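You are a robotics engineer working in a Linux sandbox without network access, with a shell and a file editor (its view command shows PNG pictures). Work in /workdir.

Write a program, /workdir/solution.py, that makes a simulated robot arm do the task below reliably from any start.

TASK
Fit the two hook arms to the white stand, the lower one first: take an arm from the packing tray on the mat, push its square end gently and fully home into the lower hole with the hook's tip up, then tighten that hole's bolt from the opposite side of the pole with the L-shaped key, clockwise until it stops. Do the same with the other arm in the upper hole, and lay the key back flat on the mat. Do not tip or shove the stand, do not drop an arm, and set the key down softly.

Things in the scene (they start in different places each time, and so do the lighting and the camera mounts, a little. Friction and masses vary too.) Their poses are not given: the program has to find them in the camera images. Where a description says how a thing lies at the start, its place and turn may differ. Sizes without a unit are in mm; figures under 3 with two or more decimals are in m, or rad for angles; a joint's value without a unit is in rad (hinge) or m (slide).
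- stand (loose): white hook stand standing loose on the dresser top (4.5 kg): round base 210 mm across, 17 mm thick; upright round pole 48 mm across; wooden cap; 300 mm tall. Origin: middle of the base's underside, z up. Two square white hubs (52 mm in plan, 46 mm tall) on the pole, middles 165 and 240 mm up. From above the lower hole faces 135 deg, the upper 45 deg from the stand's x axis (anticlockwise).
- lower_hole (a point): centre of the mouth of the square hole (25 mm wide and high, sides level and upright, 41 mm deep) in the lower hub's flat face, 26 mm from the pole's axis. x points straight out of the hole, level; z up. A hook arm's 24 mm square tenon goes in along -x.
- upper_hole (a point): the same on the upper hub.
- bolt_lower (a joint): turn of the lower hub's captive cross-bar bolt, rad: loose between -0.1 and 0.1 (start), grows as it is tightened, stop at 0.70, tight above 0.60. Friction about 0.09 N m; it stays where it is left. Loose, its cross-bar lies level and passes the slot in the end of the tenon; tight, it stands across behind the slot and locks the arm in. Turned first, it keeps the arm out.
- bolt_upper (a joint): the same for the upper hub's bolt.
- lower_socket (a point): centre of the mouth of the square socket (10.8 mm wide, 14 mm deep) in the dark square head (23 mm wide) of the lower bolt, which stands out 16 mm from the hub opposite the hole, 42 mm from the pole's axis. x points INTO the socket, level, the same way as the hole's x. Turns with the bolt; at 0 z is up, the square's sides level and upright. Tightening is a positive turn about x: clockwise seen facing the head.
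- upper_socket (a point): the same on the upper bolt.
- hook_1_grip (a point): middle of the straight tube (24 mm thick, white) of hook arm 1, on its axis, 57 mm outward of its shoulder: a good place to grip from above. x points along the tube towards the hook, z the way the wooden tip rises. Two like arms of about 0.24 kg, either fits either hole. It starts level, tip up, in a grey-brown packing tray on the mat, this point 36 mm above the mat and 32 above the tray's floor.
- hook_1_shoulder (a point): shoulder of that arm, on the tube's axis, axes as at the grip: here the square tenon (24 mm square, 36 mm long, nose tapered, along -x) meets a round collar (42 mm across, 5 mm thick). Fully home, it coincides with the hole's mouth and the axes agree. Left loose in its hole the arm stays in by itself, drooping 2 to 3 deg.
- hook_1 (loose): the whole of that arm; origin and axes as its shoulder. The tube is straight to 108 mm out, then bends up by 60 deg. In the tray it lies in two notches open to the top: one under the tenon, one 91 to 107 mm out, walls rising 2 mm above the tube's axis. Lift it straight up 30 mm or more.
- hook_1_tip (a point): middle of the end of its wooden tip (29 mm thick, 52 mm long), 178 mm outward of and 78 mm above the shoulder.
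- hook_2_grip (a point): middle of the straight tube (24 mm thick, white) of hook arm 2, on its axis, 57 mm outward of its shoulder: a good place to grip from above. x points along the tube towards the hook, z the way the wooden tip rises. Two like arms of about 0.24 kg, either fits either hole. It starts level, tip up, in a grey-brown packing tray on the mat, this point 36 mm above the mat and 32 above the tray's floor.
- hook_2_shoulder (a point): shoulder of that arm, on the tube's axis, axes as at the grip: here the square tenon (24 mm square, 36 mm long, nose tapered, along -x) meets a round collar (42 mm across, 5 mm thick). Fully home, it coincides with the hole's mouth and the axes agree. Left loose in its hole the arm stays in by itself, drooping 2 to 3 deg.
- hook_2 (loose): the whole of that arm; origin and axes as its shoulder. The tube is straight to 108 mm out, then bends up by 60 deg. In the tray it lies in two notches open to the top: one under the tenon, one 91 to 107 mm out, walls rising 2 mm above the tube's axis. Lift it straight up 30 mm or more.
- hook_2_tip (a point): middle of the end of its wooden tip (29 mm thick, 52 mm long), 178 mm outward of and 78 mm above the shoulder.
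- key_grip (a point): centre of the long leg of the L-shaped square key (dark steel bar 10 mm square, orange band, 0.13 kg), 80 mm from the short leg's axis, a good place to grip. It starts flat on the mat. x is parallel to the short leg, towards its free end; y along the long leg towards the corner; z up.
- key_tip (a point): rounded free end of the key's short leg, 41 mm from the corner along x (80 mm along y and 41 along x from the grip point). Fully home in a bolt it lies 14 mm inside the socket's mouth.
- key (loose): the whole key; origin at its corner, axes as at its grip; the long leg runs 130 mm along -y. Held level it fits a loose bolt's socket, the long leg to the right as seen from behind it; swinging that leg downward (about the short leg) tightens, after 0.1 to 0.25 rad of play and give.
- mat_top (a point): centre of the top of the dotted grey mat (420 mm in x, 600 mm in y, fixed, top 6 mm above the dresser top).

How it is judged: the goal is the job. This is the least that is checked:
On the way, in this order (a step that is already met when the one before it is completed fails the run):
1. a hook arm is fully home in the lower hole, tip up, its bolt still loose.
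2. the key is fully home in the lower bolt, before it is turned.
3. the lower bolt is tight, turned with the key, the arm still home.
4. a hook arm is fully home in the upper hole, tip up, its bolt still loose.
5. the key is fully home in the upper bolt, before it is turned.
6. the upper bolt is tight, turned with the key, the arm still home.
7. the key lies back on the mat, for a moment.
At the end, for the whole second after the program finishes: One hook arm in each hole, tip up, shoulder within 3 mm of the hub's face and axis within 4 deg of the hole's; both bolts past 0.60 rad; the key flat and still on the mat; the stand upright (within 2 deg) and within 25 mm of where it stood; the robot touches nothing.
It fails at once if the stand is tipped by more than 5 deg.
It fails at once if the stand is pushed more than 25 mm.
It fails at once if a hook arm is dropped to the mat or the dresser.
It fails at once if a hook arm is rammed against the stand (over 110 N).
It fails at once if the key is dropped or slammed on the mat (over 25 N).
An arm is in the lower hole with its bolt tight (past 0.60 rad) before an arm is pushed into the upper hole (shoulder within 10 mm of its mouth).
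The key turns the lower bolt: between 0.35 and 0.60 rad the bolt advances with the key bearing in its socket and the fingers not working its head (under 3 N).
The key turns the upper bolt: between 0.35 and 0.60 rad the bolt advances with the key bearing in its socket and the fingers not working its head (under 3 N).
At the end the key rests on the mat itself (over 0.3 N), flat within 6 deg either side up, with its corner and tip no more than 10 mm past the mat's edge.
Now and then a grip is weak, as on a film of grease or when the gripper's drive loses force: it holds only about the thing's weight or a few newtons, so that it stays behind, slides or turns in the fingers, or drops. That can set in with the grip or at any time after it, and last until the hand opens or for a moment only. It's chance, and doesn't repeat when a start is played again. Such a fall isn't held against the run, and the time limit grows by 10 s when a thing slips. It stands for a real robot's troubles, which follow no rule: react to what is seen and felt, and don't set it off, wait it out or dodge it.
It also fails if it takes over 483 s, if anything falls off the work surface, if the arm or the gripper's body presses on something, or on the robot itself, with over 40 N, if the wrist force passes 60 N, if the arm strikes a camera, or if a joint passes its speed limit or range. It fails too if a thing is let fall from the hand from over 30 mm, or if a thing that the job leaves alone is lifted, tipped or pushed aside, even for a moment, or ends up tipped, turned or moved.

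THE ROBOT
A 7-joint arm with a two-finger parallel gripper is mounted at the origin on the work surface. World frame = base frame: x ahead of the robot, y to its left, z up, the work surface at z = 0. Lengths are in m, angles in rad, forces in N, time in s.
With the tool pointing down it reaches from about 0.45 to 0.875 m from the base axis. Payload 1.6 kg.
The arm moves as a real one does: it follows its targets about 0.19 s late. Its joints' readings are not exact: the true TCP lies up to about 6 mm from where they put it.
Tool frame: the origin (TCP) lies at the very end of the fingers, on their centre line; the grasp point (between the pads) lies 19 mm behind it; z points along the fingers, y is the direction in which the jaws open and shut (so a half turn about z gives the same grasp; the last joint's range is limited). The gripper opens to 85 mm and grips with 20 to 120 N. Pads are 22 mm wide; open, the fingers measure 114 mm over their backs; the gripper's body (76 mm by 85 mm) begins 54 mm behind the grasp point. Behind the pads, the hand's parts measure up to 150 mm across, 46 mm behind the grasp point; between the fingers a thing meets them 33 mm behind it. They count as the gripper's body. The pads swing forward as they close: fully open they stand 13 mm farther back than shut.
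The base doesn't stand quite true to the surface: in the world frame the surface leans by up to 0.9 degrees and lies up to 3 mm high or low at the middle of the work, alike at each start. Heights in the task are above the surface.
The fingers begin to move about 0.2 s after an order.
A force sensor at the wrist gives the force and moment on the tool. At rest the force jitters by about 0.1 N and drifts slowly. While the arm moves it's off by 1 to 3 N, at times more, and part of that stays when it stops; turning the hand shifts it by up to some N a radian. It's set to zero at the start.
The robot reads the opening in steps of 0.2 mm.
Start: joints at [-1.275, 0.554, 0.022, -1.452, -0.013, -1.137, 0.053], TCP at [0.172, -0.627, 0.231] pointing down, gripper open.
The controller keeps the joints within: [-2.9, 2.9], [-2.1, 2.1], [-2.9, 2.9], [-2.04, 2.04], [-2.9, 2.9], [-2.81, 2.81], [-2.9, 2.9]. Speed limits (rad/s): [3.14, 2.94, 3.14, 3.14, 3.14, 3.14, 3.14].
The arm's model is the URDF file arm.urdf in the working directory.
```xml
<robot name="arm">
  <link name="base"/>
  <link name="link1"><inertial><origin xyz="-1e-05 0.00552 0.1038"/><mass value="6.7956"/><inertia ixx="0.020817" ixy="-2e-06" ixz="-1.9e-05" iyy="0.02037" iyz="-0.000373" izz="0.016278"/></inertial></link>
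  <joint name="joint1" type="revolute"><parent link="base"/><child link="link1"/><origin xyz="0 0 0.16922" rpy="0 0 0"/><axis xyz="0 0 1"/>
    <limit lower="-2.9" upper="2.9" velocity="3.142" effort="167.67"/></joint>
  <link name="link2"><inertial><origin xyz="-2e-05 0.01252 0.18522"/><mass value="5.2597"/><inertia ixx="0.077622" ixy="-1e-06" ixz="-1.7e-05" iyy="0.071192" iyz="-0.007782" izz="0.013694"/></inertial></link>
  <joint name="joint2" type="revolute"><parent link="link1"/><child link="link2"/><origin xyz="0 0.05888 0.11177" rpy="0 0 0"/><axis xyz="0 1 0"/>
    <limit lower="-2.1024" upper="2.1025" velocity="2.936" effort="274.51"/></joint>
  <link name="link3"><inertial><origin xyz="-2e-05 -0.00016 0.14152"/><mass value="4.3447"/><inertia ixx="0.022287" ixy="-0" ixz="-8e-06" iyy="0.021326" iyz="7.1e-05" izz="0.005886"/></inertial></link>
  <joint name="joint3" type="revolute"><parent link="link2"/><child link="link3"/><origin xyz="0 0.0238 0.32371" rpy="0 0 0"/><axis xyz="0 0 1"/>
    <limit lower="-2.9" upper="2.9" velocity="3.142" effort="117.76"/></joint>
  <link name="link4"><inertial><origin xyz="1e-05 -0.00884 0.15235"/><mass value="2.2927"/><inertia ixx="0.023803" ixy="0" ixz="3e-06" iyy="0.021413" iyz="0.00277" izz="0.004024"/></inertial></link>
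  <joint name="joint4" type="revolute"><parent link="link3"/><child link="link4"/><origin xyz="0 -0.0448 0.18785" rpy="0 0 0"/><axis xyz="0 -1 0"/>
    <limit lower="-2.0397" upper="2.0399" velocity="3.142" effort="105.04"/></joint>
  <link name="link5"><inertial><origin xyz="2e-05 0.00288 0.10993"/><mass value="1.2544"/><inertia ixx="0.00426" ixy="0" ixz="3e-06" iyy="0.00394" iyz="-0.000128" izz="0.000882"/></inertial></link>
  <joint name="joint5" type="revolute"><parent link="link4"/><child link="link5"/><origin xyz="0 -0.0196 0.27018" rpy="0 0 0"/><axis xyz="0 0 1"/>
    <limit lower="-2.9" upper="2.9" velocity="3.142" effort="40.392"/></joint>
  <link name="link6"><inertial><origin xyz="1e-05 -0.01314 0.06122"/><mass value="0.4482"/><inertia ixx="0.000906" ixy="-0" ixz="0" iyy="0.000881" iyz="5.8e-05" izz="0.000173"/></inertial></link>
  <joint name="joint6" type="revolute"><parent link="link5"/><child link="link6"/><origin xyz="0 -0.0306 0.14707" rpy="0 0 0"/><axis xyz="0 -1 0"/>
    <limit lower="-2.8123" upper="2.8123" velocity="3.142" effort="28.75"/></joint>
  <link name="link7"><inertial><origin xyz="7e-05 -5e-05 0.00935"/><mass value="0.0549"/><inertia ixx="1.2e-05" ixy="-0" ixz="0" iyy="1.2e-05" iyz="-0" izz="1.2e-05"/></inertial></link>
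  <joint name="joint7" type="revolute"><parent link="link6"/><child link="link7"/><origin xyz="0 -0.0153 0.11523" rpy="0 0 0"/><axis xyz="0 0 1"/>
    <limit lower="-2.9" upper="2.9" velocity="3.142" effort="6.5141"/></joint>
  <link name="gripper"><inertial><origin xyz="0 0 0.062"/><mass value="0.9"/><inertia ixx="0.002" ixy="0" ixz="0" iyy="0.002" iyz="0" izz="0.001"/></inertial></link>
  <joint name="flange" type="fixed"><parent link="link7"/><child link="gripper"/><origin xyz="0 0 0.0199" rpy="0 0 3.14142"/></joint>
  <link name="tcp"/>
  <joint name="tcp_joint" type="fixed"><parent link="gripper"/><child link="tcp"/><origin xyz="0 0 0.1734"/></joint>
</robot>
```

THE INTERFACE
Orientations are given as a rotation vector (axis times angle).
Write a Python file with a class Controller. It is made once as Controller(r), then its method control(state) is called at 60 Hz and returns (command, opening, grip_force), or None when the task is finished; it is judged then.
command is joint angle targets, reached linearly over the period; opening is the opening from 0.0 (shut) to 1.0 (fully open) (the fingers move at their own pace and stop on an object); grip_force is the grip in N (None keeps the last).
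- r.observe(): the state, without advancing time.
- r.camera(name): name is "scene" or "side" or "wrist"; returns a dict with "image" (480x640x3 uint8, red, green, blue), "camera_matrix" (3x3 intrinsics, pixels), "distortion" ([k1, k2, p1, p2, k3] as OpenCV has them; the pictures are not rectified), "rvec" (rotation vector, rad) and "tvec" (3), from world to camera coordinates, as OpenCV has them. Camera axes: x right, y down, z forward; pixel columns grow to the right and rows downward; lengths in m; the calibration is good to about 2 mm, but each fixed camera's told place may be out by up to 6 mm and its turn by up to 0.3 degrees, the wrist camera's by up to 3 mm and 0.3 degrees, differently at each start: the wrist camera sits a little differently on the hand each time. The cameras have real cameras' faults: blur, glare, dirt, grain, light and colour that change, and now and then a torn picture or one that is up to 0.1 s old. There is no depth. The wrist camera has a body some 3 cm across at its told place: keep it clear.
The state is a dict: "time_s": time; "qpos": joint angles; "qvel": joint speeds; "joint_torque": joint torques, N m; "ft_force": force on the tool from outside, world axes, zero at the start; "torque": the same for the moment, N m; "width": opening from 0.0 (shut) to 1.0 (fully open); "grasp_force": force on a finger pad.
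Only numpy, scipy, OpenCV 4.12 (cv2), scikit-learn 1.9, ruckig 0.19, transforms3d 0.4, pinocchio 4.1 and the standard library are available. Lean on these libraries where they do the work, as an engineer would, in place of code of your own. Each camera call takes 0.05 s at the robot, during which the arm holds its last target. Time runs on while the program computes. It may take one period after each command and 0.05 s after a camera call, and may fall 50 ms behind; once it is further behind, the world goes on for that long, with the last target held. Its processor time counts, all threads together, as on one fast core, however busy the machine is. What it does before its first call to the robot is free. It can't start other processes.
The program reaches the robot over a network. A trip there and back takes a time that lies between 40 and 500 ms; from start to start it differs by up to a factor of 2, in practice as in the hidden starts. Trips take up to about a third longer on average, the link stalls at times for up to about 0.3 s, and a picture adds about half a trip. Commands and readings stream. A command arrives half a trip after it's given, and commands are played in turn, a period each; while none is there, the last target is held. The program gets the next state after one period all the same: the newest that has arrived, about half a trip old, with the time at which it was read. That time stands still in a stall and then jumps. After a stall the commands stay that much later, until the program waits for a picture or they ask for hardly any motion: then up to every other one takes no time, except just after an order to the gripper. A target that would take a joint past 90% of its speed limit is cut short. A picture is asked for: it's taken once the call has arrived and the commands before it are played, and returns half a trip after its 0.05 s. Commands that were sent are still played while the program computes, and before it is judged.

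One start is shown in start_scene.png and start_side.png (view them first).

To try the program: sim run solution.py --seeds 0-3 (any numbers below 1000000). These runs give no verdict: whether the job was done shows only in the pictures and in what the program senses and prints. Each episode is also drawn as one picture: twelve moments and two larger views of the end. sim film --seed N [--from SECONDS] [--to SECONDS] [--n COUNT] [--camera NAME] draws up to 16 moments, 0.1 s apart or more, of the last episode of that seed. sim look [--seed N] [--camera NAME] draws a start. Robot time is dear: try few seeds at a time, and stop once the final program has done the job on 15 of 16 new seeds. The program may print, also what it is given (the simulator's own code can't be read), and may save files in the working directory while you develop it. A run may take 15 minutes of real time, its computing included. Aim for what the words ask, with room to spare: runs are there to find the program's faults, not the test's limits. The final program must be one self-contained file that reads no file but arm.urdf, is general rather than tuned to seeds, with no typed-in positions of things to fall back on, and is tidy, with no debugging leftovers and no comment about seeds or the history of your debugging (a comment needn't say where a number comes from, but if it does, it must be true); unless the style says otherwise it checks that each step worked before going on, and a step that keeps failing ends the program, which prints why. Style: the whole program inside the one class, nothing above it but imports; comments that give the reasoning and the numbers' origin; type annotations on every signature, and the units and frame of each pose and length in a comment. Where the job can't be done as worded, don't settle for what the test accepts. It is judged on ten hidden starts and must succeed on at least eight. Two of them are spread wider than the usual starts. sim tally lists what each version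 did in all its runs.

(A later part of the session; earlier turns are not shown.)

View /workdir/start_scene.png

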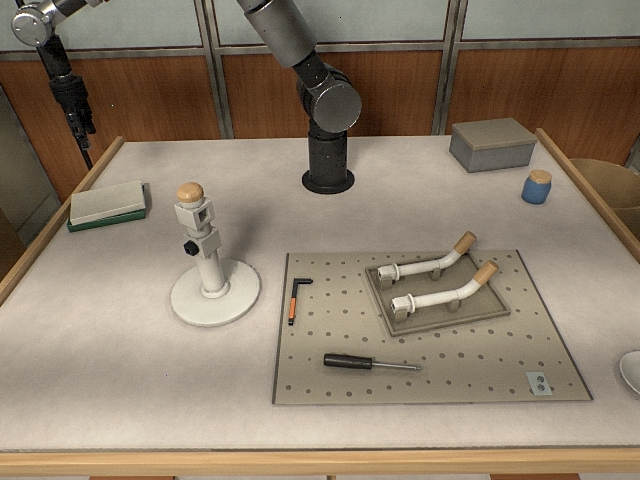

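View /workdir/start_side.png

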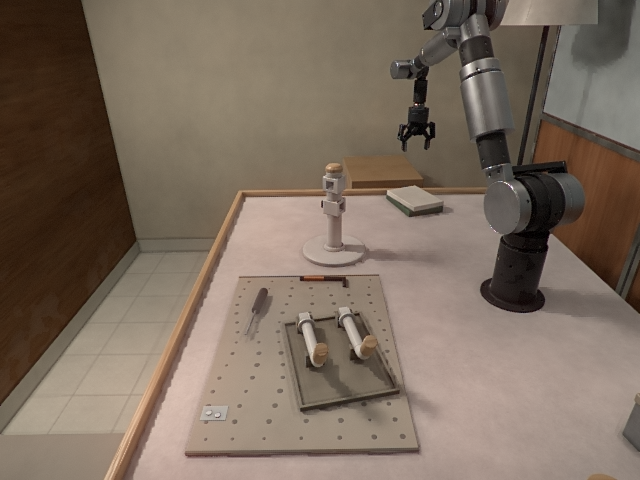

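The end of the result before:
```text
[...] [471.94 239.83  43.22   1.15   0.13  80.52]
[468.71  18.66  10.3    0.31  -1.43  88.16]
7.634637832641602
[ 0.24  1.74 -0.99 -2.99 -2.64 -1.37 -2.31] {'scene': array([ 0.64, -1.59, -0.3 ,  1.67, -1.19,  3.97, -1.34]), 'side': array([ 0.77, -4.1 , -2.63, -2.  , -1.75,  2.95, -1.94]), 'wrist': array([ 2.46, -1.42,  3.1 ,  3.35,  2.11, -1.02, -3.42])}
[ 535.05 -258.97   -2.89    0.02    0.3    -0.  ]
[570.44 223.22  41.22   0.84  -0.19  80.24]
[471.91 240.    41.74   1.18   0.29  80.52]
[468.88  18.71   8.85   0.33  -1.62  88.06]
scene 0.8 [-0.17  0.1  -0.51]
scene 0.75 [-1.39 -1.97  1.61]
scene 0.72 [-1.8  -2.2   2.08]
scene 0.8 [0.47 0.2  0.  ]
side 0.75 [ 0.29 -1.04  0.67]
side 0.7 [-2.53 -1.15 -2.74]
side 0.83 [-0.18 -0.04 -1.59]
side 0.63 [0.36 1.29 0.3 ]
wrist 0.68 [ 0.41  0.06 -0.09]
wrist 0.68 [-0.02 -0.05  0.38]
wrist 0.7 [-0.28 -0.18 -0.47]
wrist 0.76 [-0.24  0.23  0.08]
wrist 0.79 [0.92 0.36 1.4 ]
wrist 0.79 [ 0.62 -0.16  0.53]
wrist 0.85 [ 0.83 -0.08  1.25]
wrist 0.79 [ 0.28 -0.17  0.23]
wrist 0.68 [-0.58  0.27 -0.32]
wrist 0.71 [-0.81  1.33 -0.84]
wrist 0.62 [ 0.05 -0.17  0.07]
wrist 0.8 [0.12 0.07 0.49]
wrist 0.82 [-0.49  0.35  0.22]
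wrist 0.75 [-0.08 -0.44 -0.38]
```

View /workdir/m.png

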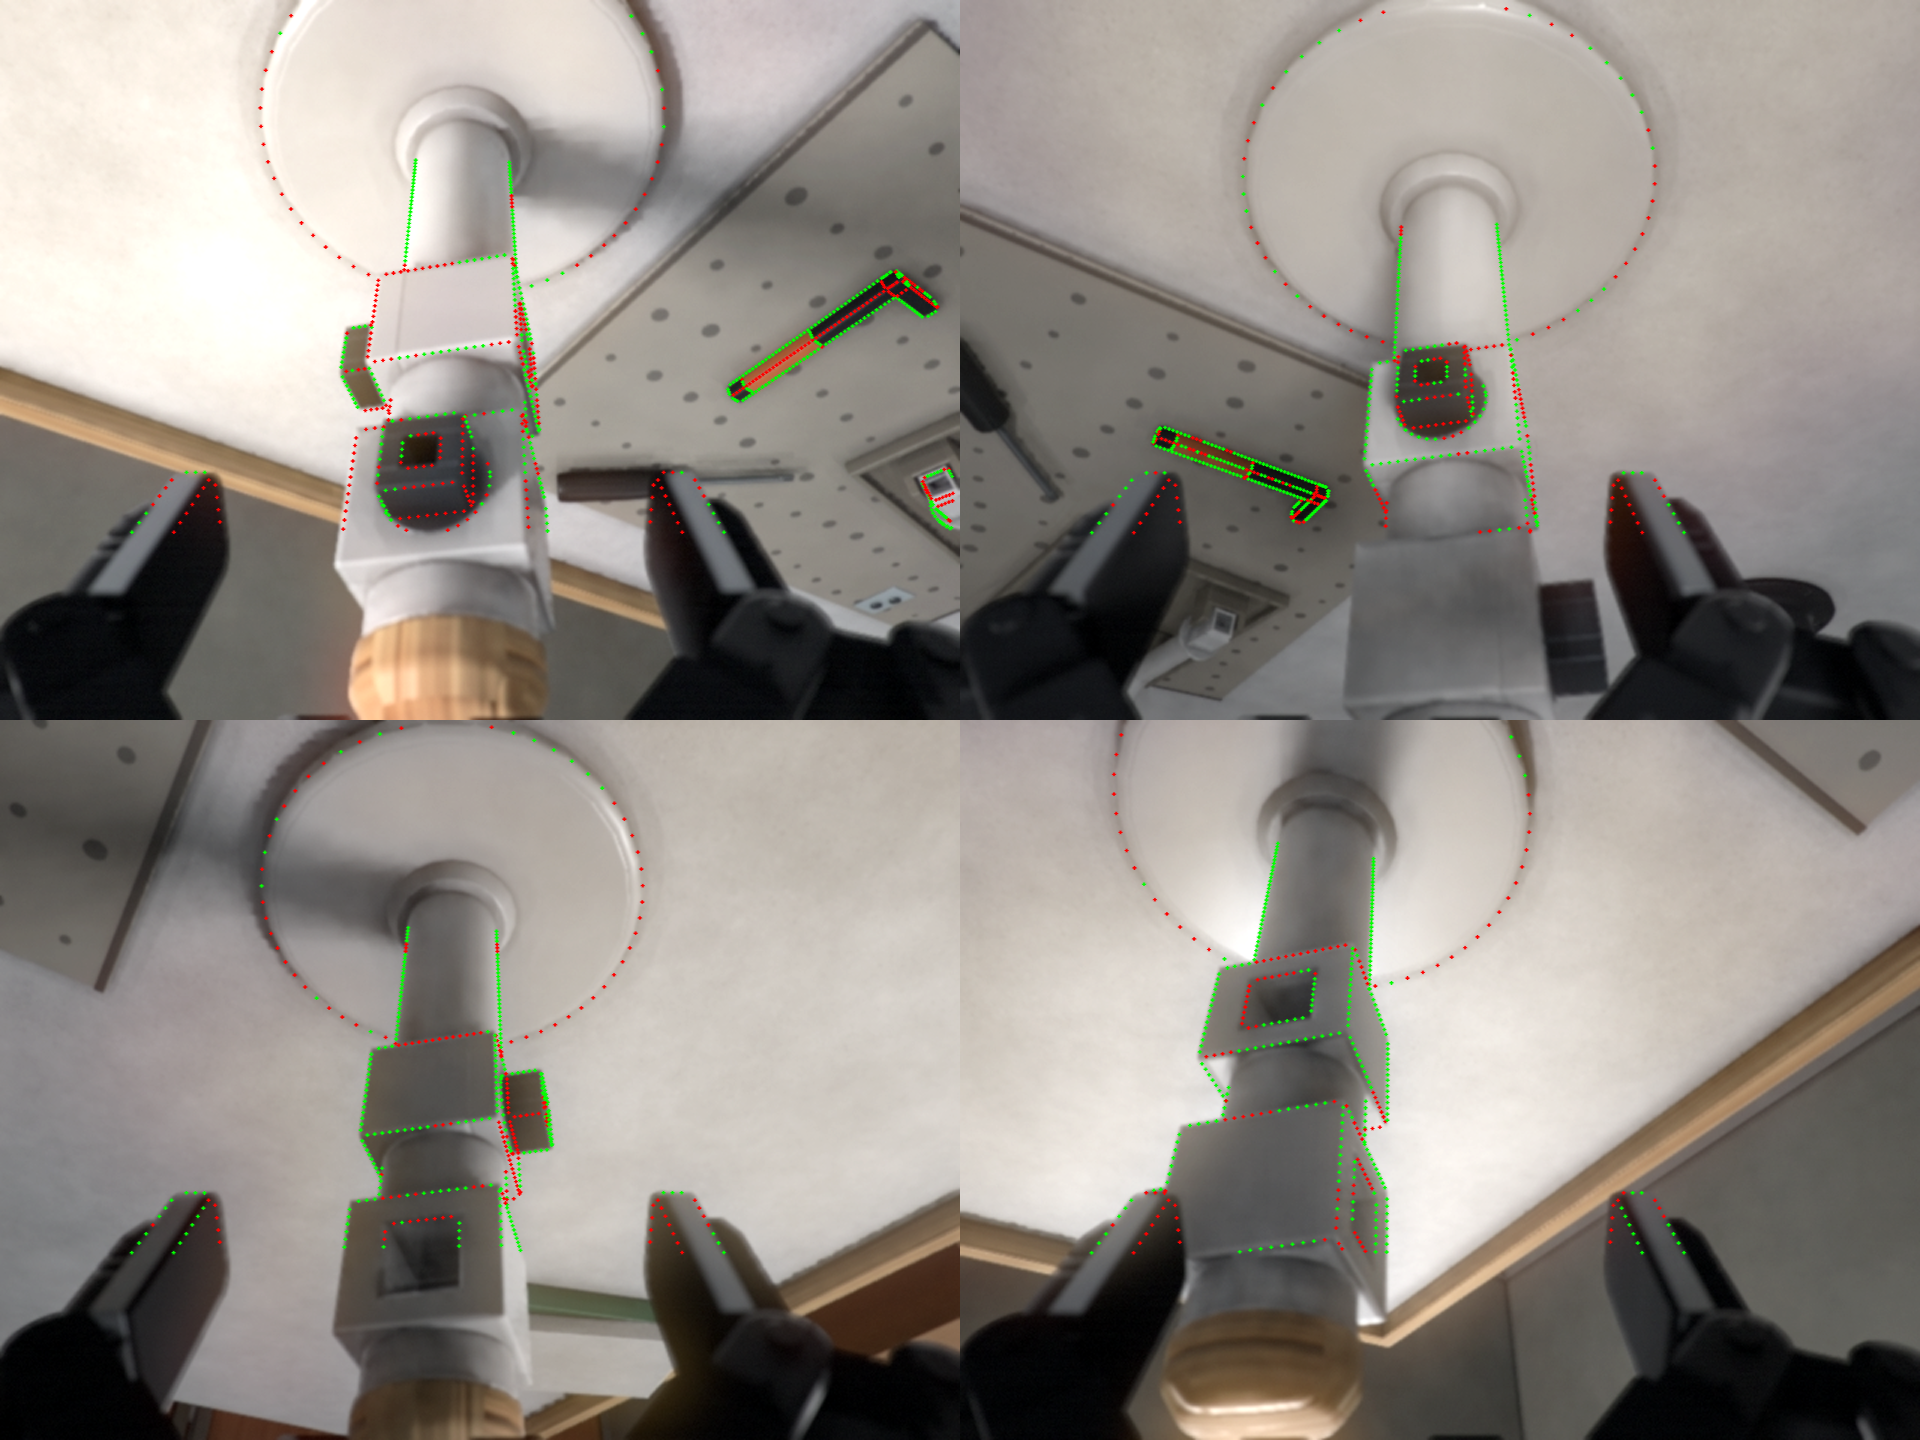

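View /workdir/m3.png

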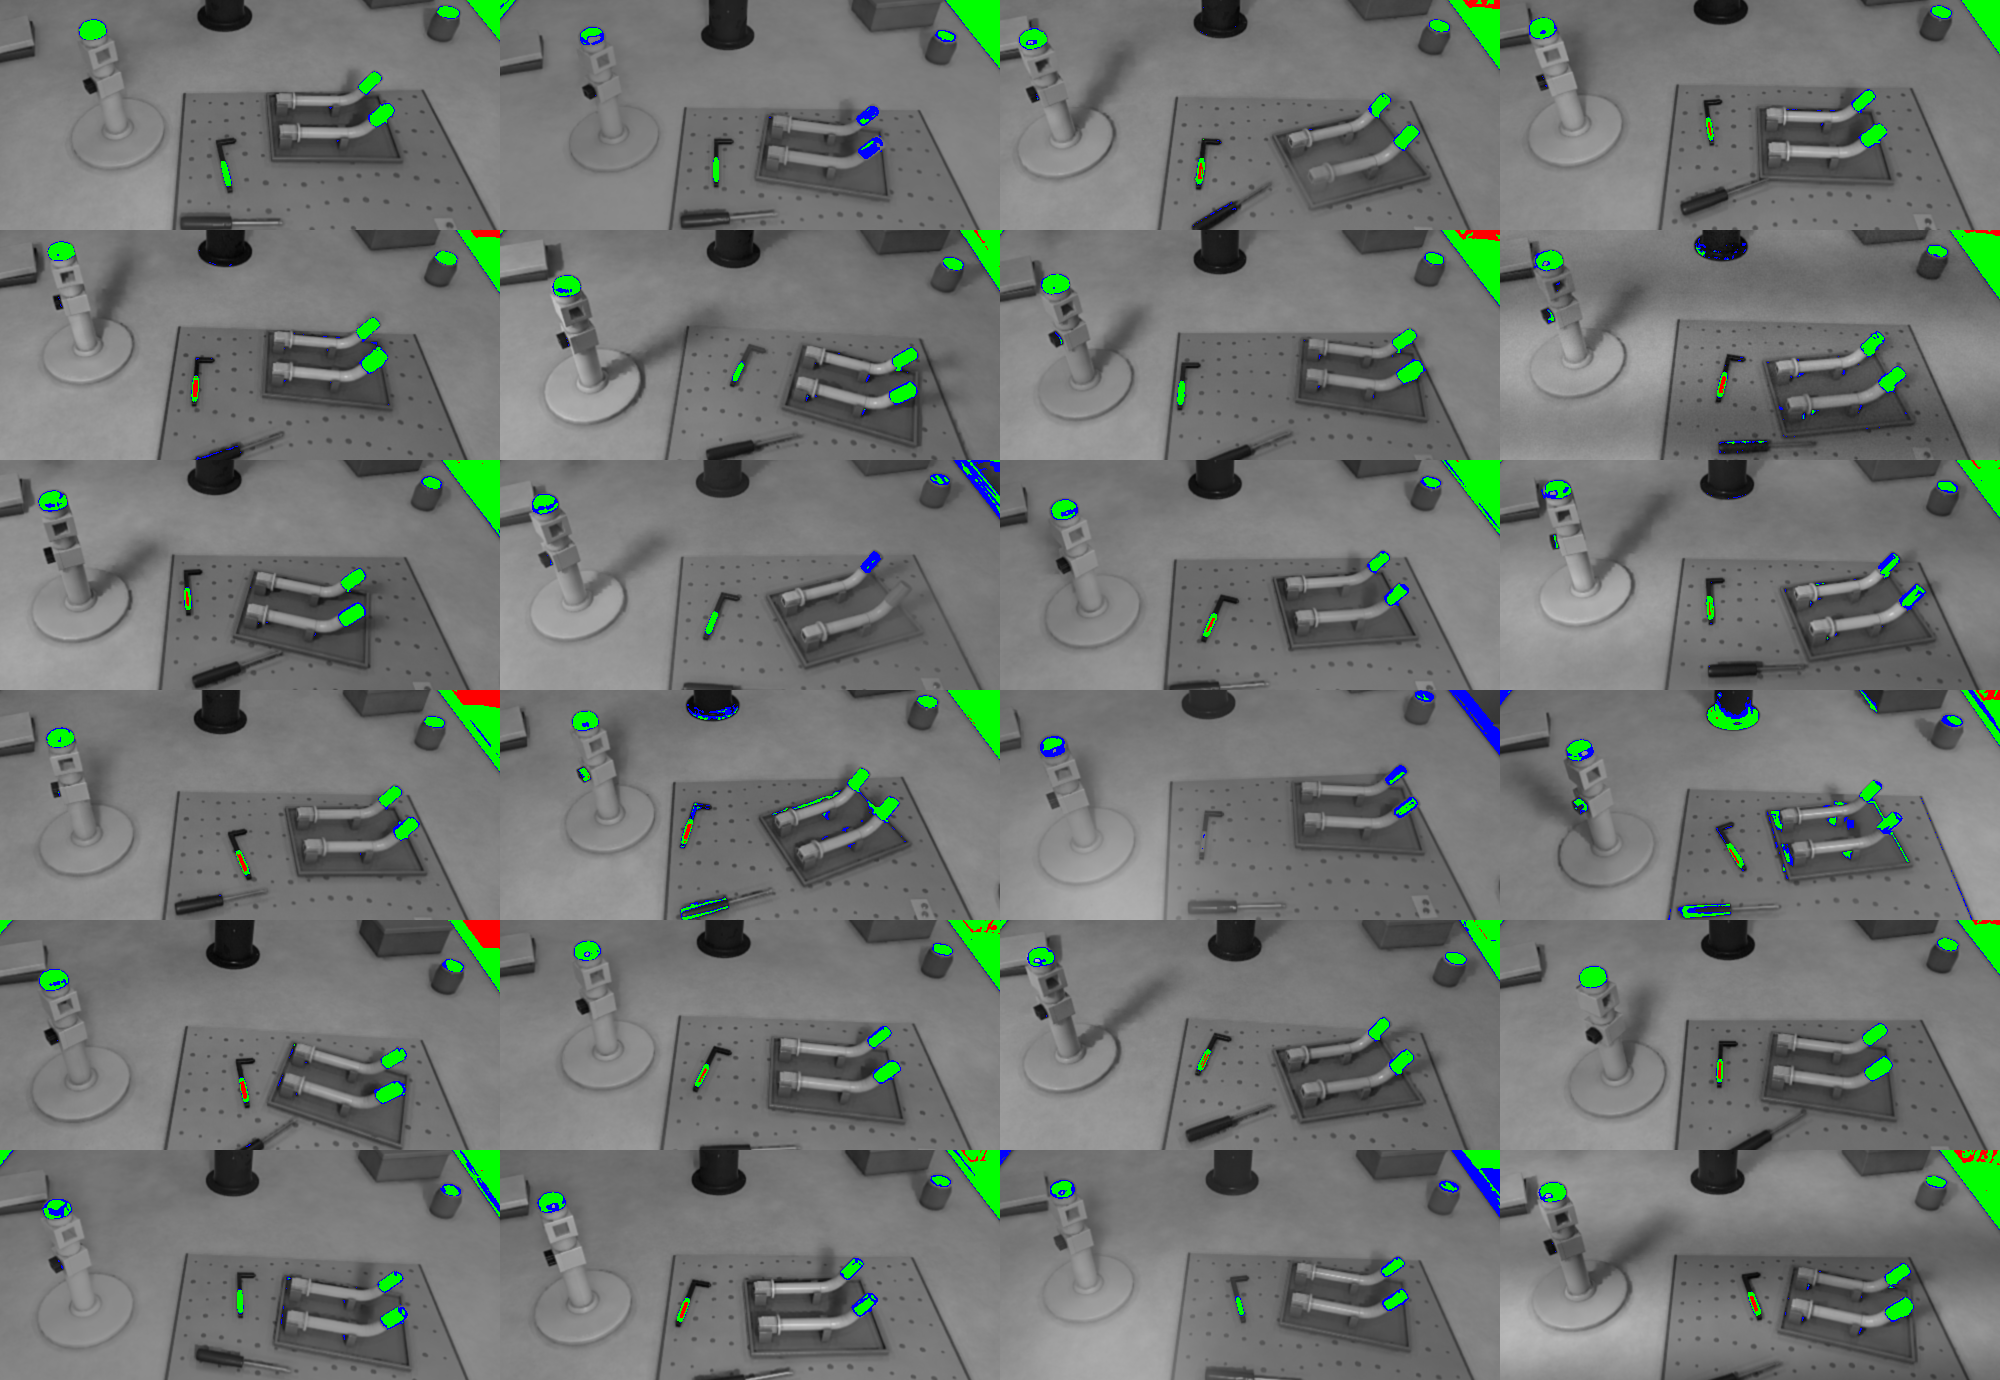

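```bash
cd /workdir; cat > src/00_head.py <<'E'
from collections import deque
from collections.abc import Callable, Generator, Iterable, Sequence
from itertools import product
from types import SimpleNamespace as Record
from typing import Any

import cv2
import numpy as np
import pinocchio as pin
import ruckig
from numpy import ndarray as Array


class Controller:
    RATE = 60
    STROKE = 0.085
    GRIP_FORCE = 100.0
    EDGE_SPACING = 0.003
    FAINT_EDGE = 0.006

    class Setback(Exception):
        """A step did not work; the message says why."""

    def __init__(self, r: Any) -> None:
        cv2.setNumThreads(1)
        self.robot = r
        self.model = pin.buildModelFromUrdf("arm.urdf")
        self.data = self.model.createData()
        self.tcp = self.model.getFrameId("tcp")
        self.joint_error = np.zeros(7)
        self.camera_error = {name: np.zeros(7) for name in ("scene", "side", "wrist")}
        self.mount = np.eye(4)
        self.bolts = [0.0, 0.0]
        self.stand = Record(name="the stand", shape=self.stand_shape(self.bolts), pose=None,
                            mark=(0, 0, 0.29), middle=(0, 0, 0.205), rests=[self.pose()])
        self.hooks = [Record(name="a hook arm", shape=self.hook_shape(), pose=None, thickness=0.024,
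                             mark=(0.165, 0, 0.056), middle=(0.07, 0, 0.02), rests=[self.pose(z=0.042)]) for _ in range(2)]
        self.key = Record(name="the key", shape=self.key_shape(), pose=None, thickness=0.010,
                          mark=(0, -0.088, 0), middle=(0.01, -0.06, 0), rests=[self.pose(z=0.011)])
        self.things = [self.stand, *self.hooks, self.key]
        self.held = None
        self.grip = np.eye(4)
        self.states = deque(maxlen=8)
        self.fresh = 0
        self.lags = deque([42], maxlen=5)
        self.halfway = None
        self.joints = None
        self.opening = 1.0
        self.job = self.run()

    def control(self, state: dict) -> tuple[Array, float, float] | None:
        """Advance the job by one period."""
        if self.joints is None:
            self.joints = np.array(state["qpos"], float)
        if not self.states or state["time_s"] > self.states[-1]["time_s"]:
            self.states.append(state)
            self.fresh += 1
        try:
            next(self.job)
        except StopIteration:
            return None
        except self.Setback as why:
            print(f"Giving up: {why}")
            return None
        return self.joints, self.opening, self.GRIP_FORCE
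E
python3 - <<'E'
s=open('src/20_vision.py').read()
s=s.replace("gap=gap, grey=grey,\n                      warmth=warm / (grey + 0.15),","gap=gap,\n                      warm=warm,")
a=s.index('    def equations('); b=s.index('    def spot(')
s=s[:a]+'''    def equations(self, found: Record, pose: Array, scale: float) -> Array:
        """Normal equations (8x8) of a match in a world twist of the thing, zoom, and the miss.

        Misses well over scale (px) count for little. The edges of one view err together (blur,
        shadows, what calibration leaves), so the camera may shake a little at small cost.
        """
        view, points = found.view, self.mapped(pose, found.points)
        pixels, change = self.project(view, points)
        miss = ((pixels - found.pixels) * found.normals).sum(1)
        pull = np.einsum("ni,nij->nj", found.normals, change)
        zoom = ((pixels - view.matrix[:2, 2]) * found.normals).sum(1)
        weight = np.sqrt(found.weights) / (1 + (miss / scale) ** 2)
        rows = np.c_[pull, np.cross(points, pull), zoom, miss] * weight[:, None]
        shake = rows[:, :6] @ pin.SE3(self.camera_pose(view)).action * (
            [2e-4, 2e-4, 8e-4, 4e-4, 4e-4, 1e-3] if view.name == "wrist" else
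            [1e-3, 1e-3, 3e-3, 1e-3, 1e-3, 3e-3])
        shared = shake.T @ rows
        return rows.T @ rows - shared.T @ np.linalg.solve(shake.T @ shake + np.eye(6), shared)

    def fit(self, views: list[Record], thing: Record, guess: Array, spread: Sequence[float],
            reaches: Sequence[float] = (6, 4, 3, 2)) -> Array:
        """The thing's pose (world frame) near a guess good to spread (own axes; m and rad)."""
        pose, prior = guess, np.diag(np.array(spread) ** -2.0)
        for reach in reaches:
            found = [self.match(view, thing, pose, reach if view.name == "wrist" else min(reach, 3))
                     for view in views]
            for _ in range(3):
                normal = sum(self.equations(each, pose, reach * 0.6) for each in found)
                twist = pin.SE3(pose).action
                pose = self.nudged(pose, -np.linalg.solve(
                    twist.T @ normal[:6, :6] @ twist + prior,
                    twist.T @ normal[:6, 7] + prior @ self.between(guess, pose)))
        return pose

'''+s[b:]
a=s.index('                miss, twist, zoom = self.eq'); b=s.index('            step = -np.linalg.solve(normal, slope)')
s=s[:a]+'''                chain = np.zeros((7, len(spread)))
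                first = 7 + 7 * names.index(view.name)
                chain[:6, first:first + 6] = -pin.SE3(self.camera_pose(view)).action
                chain[6, first + 6] = 1
                if not on_hand:
                    first = 28 + 6 * [id(thing) for thing in things].index(id(each.thing))
                    chain[:6, first:first + 6] = pin.SE3(pose).action
                    if view.name == "wrist":
                        chain[:6, :7] = -self.jacobian(view.joints, pin.WORLD)
                block = self.equations(each, pose, scale * (2 if on_hand else 1))
                normal += chain.T @ block[:7, :7] @ chain
                slope += chain.T @ block[:7, 7]
'''+s[b:]
a=s.index('    def warm_spots(')
s=s[:a]+'''    def warm_spots(self, view: Record, height: float) -> list[Array]:
        """Where the wooden and orange patches would be if they lay at that height (world, m)."""
        # Peaks over the local median, since glare and dirt defeat any fixed colour threshold.
        warm = np.uint8(np.clip(cv2.GaussianBlur(view.warm, (0, 0), 2) * 200 + 60, 0, 255))
        rise = cv2.GaussianBlur(np.float32(warm) - cv2.medianBlur(warm, 61), (0, 0), 3) / 200
        rows, columns = np.nonzero((rise == cv2.dilate(rise, np.ones((19, 19)))) & (rise > 0.04))
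        camera, spots = self.camera_pose(view), []
        for row, column in sorted(zip(rows, columns), key=lambda at: -rise[at]):
            _, labels, stats, centres = cv2.connectedComponentsWithStats(
                np.uint8(rise > 0.55 * rise[row, column]))
            patch = labels[row, column]
            ray = camera[:3, :3] @ np.linalg.solve(view.matrix, [*centres[patch], 1])
            depth = (height - camera[2, 3]) / ray[2]
            spot = camera[:3, 3] + depth * ray
            size = stats[patch, 2:4].max() * depth / view.matrix[0, 0]
            if 0 < size < 0.1 and 0.25 < np.hypot(*spot[:2]) < 0.95:
                spots.append(spot)
        return spots[:7]

    def find(self, views: list[Record], thing: Record, rests: list[Array]) -> Array:
        """Look for the thing all over the table by its coloured mark; gives its pose (world, m).

        rests are the ways it may lie, but for place and heading.
        """
        shifts, best = self.grid(0.003, 0.015, 0.015), (0.0, np.eye(4))
        for rest in rests:
            mark = self.mapped(rest, thing.mark)
            tried = [self.mapped(other.pose, other.mark) for other in self.things
                     if other is not thing and other.pose is not None]
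            for spot in [spot for view in views for spot in self.warm_spots(view, mark[2])]:
                if any(np.linalg.norm(spot - other) < 0.02 for other in tried):
                    continue
                tried.append(spot)
                top = 0  #DBG
                for turn in np.radians(np.arange(0, 360, 5)):
                    pose = self.pose(*spot, rz=turn) @ self.pose(*-mark) @ rest
                    # Each camera gets its own shift: uncalibrated, they differ by up to 15 mm.
                    scores, poses = zip(*[self.search([view], thing, [pose], shifts)
                                          for view in views])
                    top = max(top, np.mean(scores))  #DBG
                    if np.mean(scores) > best[0]:
                        best = (np.mean(scores), np.mean(poses, axis=0))
                print(f'{top:.3f}', end=' ')  #DBG
        print(thing.name)  #DBG
        if best[0] < 0.07:
            raise self.Setback(f"the cameras don't show {thing.name}")
        return best[1]
'''
s=s.replace('''    def camera_pose(''','''    def look(self, *names: str) -> list[Record]:
        """Pictures from these cameras. The arm must be at rest."""
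        shots = [self.robot.camera(name) for name in names]
        state = self.robot.observe()
        return [self.make_view(name, shot, np.array(state["qpos"]), state["width"] * self.STROKE)
                for name, shot in zip(names, shots)]

    def camera_pose(''')
open('src/20_vision.py','w').write(s)
s=open('src/10_geom.py').read()
s=s.replace("(0, side * (63 + 0.28 * half)), (-110, -62)","(side * (10 + 0.7 * half), side * (63 + 0.28 * half)), (-110, -62)").replace("(-38, 38), (-43, 43), (-173, -73)","(-20, 20), (-43, 43), (-173, -80)").replace("half + 7)","half + 7.5)")
open('src/10_geom.py','w').write(s)
E
cat > src/30_motion.py <<'E'

    # ------------------------------------------------------ kinematics and planning

    def tool_pose(self, joints: Array) -> Array:
        """The tool's pose (world frame, m) at these joint readings, calibration applied."""
        pin.framesForwardKinematics(self.model, self.data, joints + self.joint_error)
        return self.data.oMf[self.tcp].homogeneous.copy()

    def jacobian(self, joints: Array, axes: pin.ReferenceFrame) -> Array:
        """The tool's twist per joint speed (m and rad per rad)."""
        return pin.computeFrameJacobian(self.model, self.data, joints + self.joint_error,
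                                        self.tcp, axes)

    def joints_for(self, tool: Array, near: Array) -> Array | None:
        """Joints for a tool pose (world frame, m); joint 3, the elbow's swing, stays as in near."""
        joints, free = near.copy(), [0, 1, 3, 4, 5, 6]
        for _ in range(30):
            error = self.between(self.tool_pose(joints), tool)
            if abs(error).max() < 1e-6:
                return joints
            matrix = self.jacobian(joints, pin.LOCAL)[:, free]
            step = np.linalg.solve(matrix.T @ matrix + 1e-6 * np.eye(6), matrix.T @ error)
            joints[free] += step * min(1, 0.4 / abs(step).max())
        return None

    def margin(self, joints: Array | None) -> float:
        """How far (rad) the joints are from their limits, a straight elbow and a straight wrist."""
        if joints is None:
            return -1.0
        return min(*(self.model.upperPositionLimit - 0.02 - abs(joints)),
                   -joints[3] - 0.25, -joints[5] - 0.2)

    def postures(self, tools: Sequence[Array]) -> list[Array] | None:
        """Joints for a run of tool poses (world frame, m), with one elbow swing that suits all."""
        best, best_merit = None, -np.inf
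        bearing = np.arctan2(tools[0][1, 3], tools[0][0, 3])
        heading = np.arctan2(tools[0][1, 0], tools[0][0, 0])
        for swing in (0, -0.3, 0.3, -0.6, 0.6, -0.9, 0.9, -1.2, 1.2):
            path = [np.array([bearing - 0.6 * swing, 0.5, swing, -1.5, 0, -1.1, bearing - heading])]
            for tool in tools:
                joints = self.joints_for(tool, path[-1])
                if joints is not None and len(path) == 1:
                    joints = (joints + np.pi) % (2 * np.pi) - np.pi
                if self.margin(joints) < 0.03:
                    break
                path.append(joints)
            else:
                room = min(map(self.margin, path[1:]))
                if room > 0.1:
                    return path[1:]
                if room > best_merit:
                    best, best_merit = path[1:], room
        return best

    def clearance(self, path: Iterable[Array], gap: float, ignore: Sequence[Record] = ()) -> float:
        """Least distance (m) of the forearm, hand and load from the table and the known things."""
        # Balls (tool frame, mm) round the fingers, knuckles, body, wrist and camera.
        half = gap * 500
        balls = [[0, side * y, z, radius] for side in (-1, 1) for y, z, radius in (
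            (half + 4, -10, 9), (half + 8, -30, 13), (half + 15, -52, 20), (43 + 0.28 * half, -82, 23))]
        balls += [[0, 0, z, 46] for z in (-110, -150, -200, -250)]
        balls = np.array([*balls, [*self.mount[:3, 3] * 1000, 24]]) / 1000
        if self.held and not any(self.held is thing for thing in ignore):
            balls = np.vstack([balls, *[
                [*self.mapped(self.grip @ part.frame, (x * part.half[0], 0, 0)), 1.3 * part.half[1]]
                for part in self.held.shape for x in (-1, -0.33, 0.33, 1)]])
        centres = []
        for joints in path:
            centres.append(self.mapped(self.tool_pose(joints), balls[:, :3]))
            centres.append(np.linspace(self.data.oMi[6].translation, self.data.oMi[4].translation, 7))
        radii = np.tile(np.r_[balls[:, 3], [0.07] * 7], len(centres) // 2)
        centres = np.vstack(centres)
        distance = centres[:, 2]
        for thing in self.things:
            if thing.pose is None or any(thing is other for other in (self.held, *ignore)):
                continue
            for part in thing.shape:
                local = abs(self.mapped(np.linalg.inv(thing.pose @ part.frame), centres))
                if part.round:
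                    local = np.c_[local[:, 0], np.hypot(local[:, 1], local[:, 2]), 0 * radii]
                distance = np.minimum(distance, np.linalg.norm((local - part.half).clip(0), axis=1))
        return (distance - radii).min()

    def route(self, goal: Array) -> list[Array]:
        """Joint waypoints to the goal: the lowest way that keeps 30 mm clear, or as clear as its
        ends allow."""
        gap, ends = self.gap(), (self.joints, goal)
        needed = min(0.03, self.clearance(ends, gap) - 0.003)
        for height in (0.14, 0.2, 0.27, 0.34, 0.41, 0.48):
            vias = []
            for joints in ends:
                tool = self.tool_pose(joints)
                tool[2, 3] = max(tool[2, 3], height)
                vias.append(self.joints_for(tool, joints))
            vias = [end if self.margin(via) < 0 else via for end, via in zip(ends, vias)]
            stops = [self.joints, *vias, goal]
            path = np.vstack([np.linspace(a, b, 2 + int(abs(b - a).max() / 0.03))
                              for a, b in zip(stops, stops[1:])])
            if self.clearance(path, gap) >= needed:
                return stops[1:]
        raise self.Setback("there is no clear way for the arm")

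    # -------------------------------------------------------------------- motion

    def gap(self) -> float:
        """The distance between the pads (m)."""
        return self.states[-1]["width"] * self.STROKE

    def tool_now(self) -> Array:
        """The tool's pose by the latest reading (world frame, m)."""
        return self.tool_pose(np.array(self.states[-1]["qpos"]))

    def tick(self) -> Generator:
        """Let a period pass, watching the load and timing the lag of the link."""
        yield
        if self.halfway:
            sent, middle, direction = self.halfway
            if (self.states[-1]["qpos"] - middle) @ direction > 0:
                self.lags.append(self.fresh - sent)
                self.halfway = None
        if self.held:
            self.held.pose = self.tool_now() @ self.grip
            if self.gap() < 0.5 * self.held.thickness:
                lost, self.held = self.held, None
                lost.moved = True
                raise self.Setback(f"{lost.name} slipped out of the fingers")

    def settle(self) -> Generator:
        """Wait until the last readings all show the arm at rest after the last command."""
        # Only fresh readings count, so a stall of the link lengthens the wait.
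        due = self.fresh + np.median(self.lags) + self.states.maxlen
        while self.fresh < due + self.RATE:
            yield from self.tick()
            swing = np.ptp([state["qpos"] for state in self.states], axis=0).max()
            if self.fresh >= due and swing < 4e-4:
                return

    def ramp(self, least_time: float) -> list[float]:
        """Shares of a path, one for each period, if at top speed it takes least_time (s)."""
        order, plan = ruckig.InputParameter(1), ruckig.Trajectory(1)
        speed = 1 / max(least_time, 1e-3)
        order.current_position, order.target_position = [0.0], [1.0]
        order.max_velocity, order.max_acceleration, order.max_jerk = [speed], [3 * speed], [20 * speed]
        ruckig.Ruckig(1).calculate(order, plan)
        times = np.linspace(0, plan.duration, 2 + int(plan.duration * self.RATE))
        return [plan.at_time(time)[0][0] for time in times[1:]]

    def travel(self, goal: Array) -> Generator:
        """Move freely to these joints, at up to 1.5 rad/s and 0.4 m/s, and come to rest."""
        for stop in self.route(goal):
            start, turn = self.joints, abs(stop - self.joints).max()
            way = np.linalg.norm(self.between(self.tool_pose(start), self.tool_pose(stop))[:3])
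            timed = turn < 0.5
            for share in self.ramp(max(turn / 1.5, way / 0.4)):
                self.joints = start + share * (stop - start)
                if share >= 0.5 and not timed:
                    self.halfway, timed = (self.fresh, self.joints, stop - start), True
                yield from self.tick()
        yield from self.settle()

    def glide(self, goal: Array, speed: float = 0.1, about: Array | None = None) -> Generator:
        """Move the tool, or the frame about (in the tool's), straight to goal (world frame, m),
        at speed (m/s) or five times that in rad/s, and come to rest."""
        about = np.eye(4) if about is None else about
        start = self.tool_pose(self.joints) @ about
        step = self.between(start, goal)
        for share in self.ramp(max(np.linalg.norm(step[:3]), np.linalg.norm(step[3:]) / 5) / speed):
            joints = self.joints_for(self.nudged(start, share * step) @ np.linalg.inv(about),
                                     self.joints)
            if self.margin(joints) < 0:
                raise self.Setback("a move left the arm's reach")
            self.joints = joints
            yield from self.tick()
        yield from self.settle()

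    def set_gap(self, gap: float) -> Generator:
        """Order the pads gap (m) apart and wait until they have stopped."""
        self.opening = gap / self.STROKE
        due = self.fresh + np.median(self.lags) + 2 * self.states.maxlen
        while self.fresh < due + 3 * self.RATE:
            yield from self.tick()
            if self.fresh >= due and np.ptp([state["width"] for state in self.states]) < 0.004:
                return

    def wrench(self) -> Array:
        """Mean of the last readings of force (N) and moment at the flange (N m), world axes."""
        return np.mean([np.r_[state["ft_force"], state["torque"]] for state in self.states], axis=0)

    def felt(self, zero: Array, frame: Array) -> Array:
        """Force and moment beyond zero, in the axes and about the origin of frame (world, m)."""
        force, moment = np.split(self.wrench() - zero, 2)
        flange = self.mapped(self.tool_now(), (0, 0, -0.1734))
        moment += np.cross(flange - frame[:3, 3], force)
        return np.r_[force @ frame[:3, :3], moment @ frame[:3, :3]]
E
cat > src/40_job.py <<'E'

    # -------------------------------------------------------------------- looking

    @staticmethod
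    def heading(pose: Array) -> float:
        """The direction of a pose's x axis seen from above (world frame, rad)."""
        return float(np.arctan2(pose[1, 0], pose[0, 0]))

    def go_look(self, target: Array, side: float, lean: float, distance: float) -> Generator:
        """Aim the wrist camera at target (world, m) from the bearing side (rad), the hand leaning
        that way; what is out of reach is eased. Returns the view."""
        for turn, share, back in product((0, -0.4, 0.4, -0.9, 0.9, np.pi), (1, 0.6, 0), (0, 0.04, 0.1)):
            tool = self.pose(rx=np.pi, ry=lean * share, rz=side + turn)
            # A little above the picture's middle, clear of the fingers.
            aim = self.mapped(self.mount, np.array([0, -0.08, 1]) * (distance + back))
            tool[:3, 3] = target - tool[:3, :3] @ aim
            path = self.postures([tool])
            if path and self.clearance(path, self.gap()) > 0.03:
                yield from self.travel(path[0])
                return self.look("wrist")[0]
        raise self.Setback("no viewpoint is in reach")

    def read_bolt(self, views: list[Record], level: int, low: float, high: float) -> None:
        """Measure a bolt's turn (rad), between low and high, from the outline of its head."""
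        hub = self.stand.pose @ self.hub(level)
        head = Record(shape=self.bolt_shape(np.eye(4)))
        self.stand.shape = self.stand_shape([None if each == level else turn
                                             for each, turn in enumerate(self.bolts)])
        turns = [hub @ self.pose(rx=turn) for turn in np.arange(low, high, 0.02)]
        _, guess = self.search(views, head, turns, self.grid(0.0005, *[0.0005] * 3))
        pose = self.fit(views, head, guess, [3e-4] * 3 + [0.05, 1e-4, 1e-4], (3, 2))
        self.bolts[level] = float(np.clip(self.between(hub, pose)[3], low, high))
        self.stand.shape = self.stand_shape(self.bolts)
        self.say('bolt', level, self.between(hub, guess)[3], self.between(hub, pose)*1e3, self.support(views, head, pose))  #DBG

    def survey(self) -> Generator:
        """Find everything, see it closely from several sides, and calibrate on those views."""
        yield from self.settle()
        *fixed, wrist = self.look("scene", "side", "wrist")
        self.mount = np.linalg.inv(self.tool_pose(wrist.joints)) @ self.camera_pose(wrist)
        for thing in self.things:
            thing.pose = self.find(fixed, thing, thing.rests[:1])
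        sightings = list(product(fixed, self.things))
        tour = [([self.stand], side, 0.45, 0.23) for side in (245, 335, 25, 110)]
        tour += [([self.key], -90, 0.0, 0.24), ([self.key], 0, 0.4, 0.24),
                 (self.hooks, -90, 0.3, 0.3), (self.hooks, 0, 0.0, 0.36)]
        for things, side, lean, distance in tour:
            target = np.mean([self.mapped(thing.pose, thing.middle) for thing in things], axis=0)
            view = yield from self.go_look(target, self.heading(things[0].pose) + np.radians(side),
                                           lean, distance)
            sightings += product([view], things)
            if things[0] is self.key:
                self.opening = 0.45
        close = [view for view, thing in sightings[8:] if thing is self.stand]
        self.dump('survey', sightings)  #DBG
        self.calibrate(sightings, [view for view, _ in sightings[-3:-1]])
        for level in (0, 1):
            self.read_bolt(close, level, -0.1, 0.1)
        self.say('cal', self.joint_error*1e3, self.camera_error['wrist']*1e3, *[self.show(t.pose) for t in self.things])  #DBG
        for v, th in sightings: self.say(v.name, th.name, round(self.support([v],th,th.pose),2), self.between(th.pose,self.fit([v],th,th.pose,[.003]*3+[1e-5]*3))[:3]*1e3)  #DBG

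    def pick(self, thing, grasp, rise):
        self.opening = (thing.thickness + 0.022) / self.STROKE
        tool = thing.pose @ grasp
        yield from self.travel(self.postures([self.pose(z=0.08) @ tool, tool])[0])
        old = thing.pose
        thing.pose = self.fit(self.look("wrist"), thing, thing.pose, [1e-3, 1e-3, 2e-4, 1e-3, 1e-3, 0.01])
        self.say('hover', self.between(old, thing.pose)*1e3)
        tool = thing.pose @ grasp
        zero = self.wrench()
        yield from self.glide(self.pose(z=0.002) @ tool)
        yield from self.glide(tool)
        self.say('down', self.felt(zero, tool))
        yield from self.set_gap(0)
        self.say('shut', self.felt(zero, tool), self.gap()*1e3, self.states[-1]['grasp_force'])
        self.held, self.grip = thing, np.linalg.inv(self.tool_now()) @ thing.pose
        yield from self.glide(self.pose(z=rise) @ tool)
        self.say('up', self.felt(zero, self.tool_now()), self.gap()*1e3, self.states[-1]['grasp_force'])

    def inhand(self):
        v = self.look('wrist','scene','side'); p = self.tool_pose(v[0].joints) @ self.grip
        for vs in (v[:1], v[1:], v):
            self.say('inhand', self.between(p, self.fit(vs, self.held, p, [.001]*3+[.02]*3))*1e3, self.support(vs, self.held, p))

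    def probe(self, frame, xs):
        zero = self.wrench(); off = np.zeros(6)
        for x in xs:
            off[0] = x/1e3
            yield from self.glide(self.nudged(frame, off), 0.02, self.grip)
            now = self.tool_now() @ self.grip
            f = self.felt(zero, now)
            self.say(off[:3]*1e3, self.between(frame, now)[:3]*1e3, f)
            off[1:3] += np.clip(f[1:3]*4e-5, -4e-4, 4e-4)
            if abs(f[0]) > 9: break
        return self.nudged(frame, off), zero

    def run(self):
        yield from self.survey()
        hook = self.hooks[0]
        yield from self.pick(hook, self.pose(0.057, 0, -0.017, rx=np.pi), 0.06)
        hole = self.stand.pose @ self.hub(0) @ self.pose(0.026)
        inv = np.linalg.inv(self.grip)
        yield from self.travel(self.postures([hole @ self.pose(0.05) @ inv, hole @ inv, self.pose(z=.1) @ hole @ inv])[0])
        self.inhand()
        yield from self.glide(hole @ self.pose(0.038), 0.03, self.grip)
        yield from self.probe(hole, [36,34,33,32,31,30,29,27,24,20,15,10,6,4,2,1,.5,0,-.5,-1,-1.5,-2,-2.5])
        self.held = None
        yield from self.set_gap(0.045)
        yield from self.glide(self.pose(z=0.06) @ self.tool_now())
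        v = yield from self.go_look(hole[:3,3], self.heading(hole) - 0.9, 0.4, 0.25)
        self.say('stand', self.between(self.stand.pose, self.fit([v], self.stand, self.stand.pose, [.002,.002,2e-4,1e-4,1e-4,.02]))*1e3)
        hook.pose = self.fit([v], hook, hole @ self.pose(ry=.04), [.003,3e-4,3e-4,.02,.02,.02])
        self.say('hook', self.between(hole, hook.pose)*1e3)
        yield from self.pick(self.key, self.pose(0, -0.08, -0.003, rx=np.pi, rz=-np.pi/2), 0.04)
        home = self.stand.pose @ self.hub(0) @ self.pose(-0.069, rx=self.bolts[0])
        inv = np.linalg.inv(self.grip)
        yield from self.travel(self.postures([home @ self.pose(-0.03) @ inv, home @ inv, home @ self.pose(rx=1) @ inv])[0])
        self.inhand()
        yield from self.glide(home @ self.pose(-0.016), 0.03, self.grip)
        at, zero = yield from self.probe(home, [-14,-12,-11,-10,-9,-8,-7,-5,-3,-2,-1,-.5,0,.5,1,1.5,2,2.5,3])
        at = at @ self.pose(-0.0007)
        for t in [0,.1,.2,.3,.4,.5,.6,.65,.7,.74,.78,.82,.86,.9,.94,.85,.75,.7]:
            yield from self.glide(at @ self.pose(rx=t-self.bolts[0]), 0.06, self.grip)
            self.say(t, self.felt(zero, at), self.gap()*1e3)
        yield from self.glide(at @ self.pose(-.03, rx=.7-self.bolts[0]), 0.02, self.grip)
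        for t in [.9,.7,.35,0]:
            yield from self.glide(at @ self.pose(-.03, rx=t-self.bolts[0]), 0.1, self.grip)
            self.say('air', t, self.felt(zero, at @ self.pose(-.03)))
        self.inhand()
        v = yield from self.go_look(self.mapped(home,(.03,0,0)), self.heading(home) + np.pi + .2, 0.5, 0.25)
        self.read_bolt([v], 0, -0.15, 0.85)
        self.say(self.lags)
E
python3 - <<'E'
s=open('src/10_geom.py').read()
s=s.replace('''[-26], sides=False),
                      *self.bolt_shape(hub @ self.pose(rx=turn))]''','''[-26], sides=False)]
            if turn is not None:
                shape += self.bolt_shape(hub @ self.pose(rx=turn))''').replace("bolts: Sequence[float])","bolts: Sequence[float | None])")
open('src/10_geom.py','w').write(s)
E
cat > dev/wrap.py <<'E'


import pickle, time, traceback, zlib
np.set_printoptions(precision=2,suppress=True,linewidth=200)
Base=Controller
class Controller(Base):
    def __init__(s,r):
        super().__init__(r); s.log=[]; s.pics=[]; s.lines=[]; s.extra={}; s.cpu=0
    def show(s,T): return np.r_[T[:3,3]*1e3,np.degrees(pin.rpy.matrixToRpy(T[:3,:3]))]
    def say(s,*a): print('%6.1f'%s.states[-1]['time_s'] if s.states else '',*[round(float(x),3) if isinstance(x,(float,np.floating)) else x for x in a])
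    def dump(s,name,sightings):
        s.extra[name]=([(v.index,[id(t) for t in s.things].index(id(th))) for v,th in sightings],[t.pose for t in s.things])
    def make_view(s,name,shot,joints,gap):
        v=super().make_view(name,shot,joints,gap); v.index=len(s.pics)
        s.pics.append(dict(args=(name,shot,joints,gap),t=s.states[-1]['time_s'] if s.states else 0,poses=[t.pose for t in s.things],bolts=list(s.bolts))); return v
    def control(s,st):
        try: out=super().control(st)
        except Exception: print(traceback.format_exc()); out=None
        s.log.append((st,s.joints,s.opening))
        if out is None or (st['time_s']>478 and 'saved' not in s.extra):
            s.extra['saved']=1
            f='data/run_%d.pkl'%(time.time()*10%1e7); print('saved',f)
            pickle.dump(dict(log=s.log,pics=s.pics,extra=s.extra,je=s.joint_error,ce=s.camera_error),open(f,'wb'))
        return out
E
cat > build.sh <<'E'
cd /workdir; cat src/*.py | grep -v '#DBG' > solution.py; cat src/*.py dev/wrap.py > dev/dbg.py
E
sed -i 's/from solution import/from dbg import/' dev/util.py
sh build.sh; time sim run dev/dbg.py --seeds 2
```

```text
seed 2: ran (4.11 s, 0.28 s of it while the program computed)
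  peaks (forces smoothed over 0.04 s; joint_speed as a share of its limit): {'wrist_N': 0.02, 'joint_speed': 0.0}
  printed:
    Traceback (most recent call last):
      File "/workdir/dev/dbg.py", line 831, in control
        try: out=super().control(st)
                 ~~~~~~~~~~~~~~~^^^^
      File "/workdir/dev/dbg.py", line 59, in control
        next(self.job)
        ~~~~^^^^^^^^^^
      File "/workdir/dev/dbg.py", line 780, in run
        yield from self.survey()
      File "/workdir/dev/dbg.py", line 724, in survey
        thing.pose = self.find(fixed, thing, thing.rests[:1])
                     ~~~~~~~~~^^^^^^^^^^^^^^^^^^^^^^^^^^^^^^^
      File "/workdir/dev/dbg.py", line 479, in find
        scores, poses = zip(*[self.search([view], thing, [pose], shifts)
                              ~~~~~~~~~~~^^^^^^^^^^^^^^^^^^^^^^^^^^^^^^^
      File "/workdir/dev/dbg.py", line 312, in search
        score = (sum(self.scores(*pair, shifts) for pair in zip(views, edges))
                 ~~~^^^^^^^^^^^^^^^^^^^^^^^^^^^^^^^^^^^^^^^^^^^^^^^^^^^^^^^^^^
      File "/workdir/dev/dbg.py", line 312, in <genexpr>
        score = (sum(self.scores(*pair, shifts) for pair in zip(views, edges))
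                     ~~~~~~~~~~~^^^^^^^^^^^^^^^
      File "/workdir/dev/dbg.py", line 301, in scores
        pixels = np.round(edges.pixels[:, :, None] + edges.change @ shifts.T).astype(int)
                                                     ~~~~~~~~~~~~~^~~~~~~~~~
    ValueError: matmul: Input operand 1 has a mismatch in its core dimension 0, with gufunc signature (n?,k),(k,m?)->(n?,m?) (size 2 is different from 3)
    
    saved data/run_2173743.pkl
seed 2 drawn, picture: /workdir/pics/film_3_2.png
1 run

real	0m7.115s
user	0m0.030s
sys	0m0.004s
```

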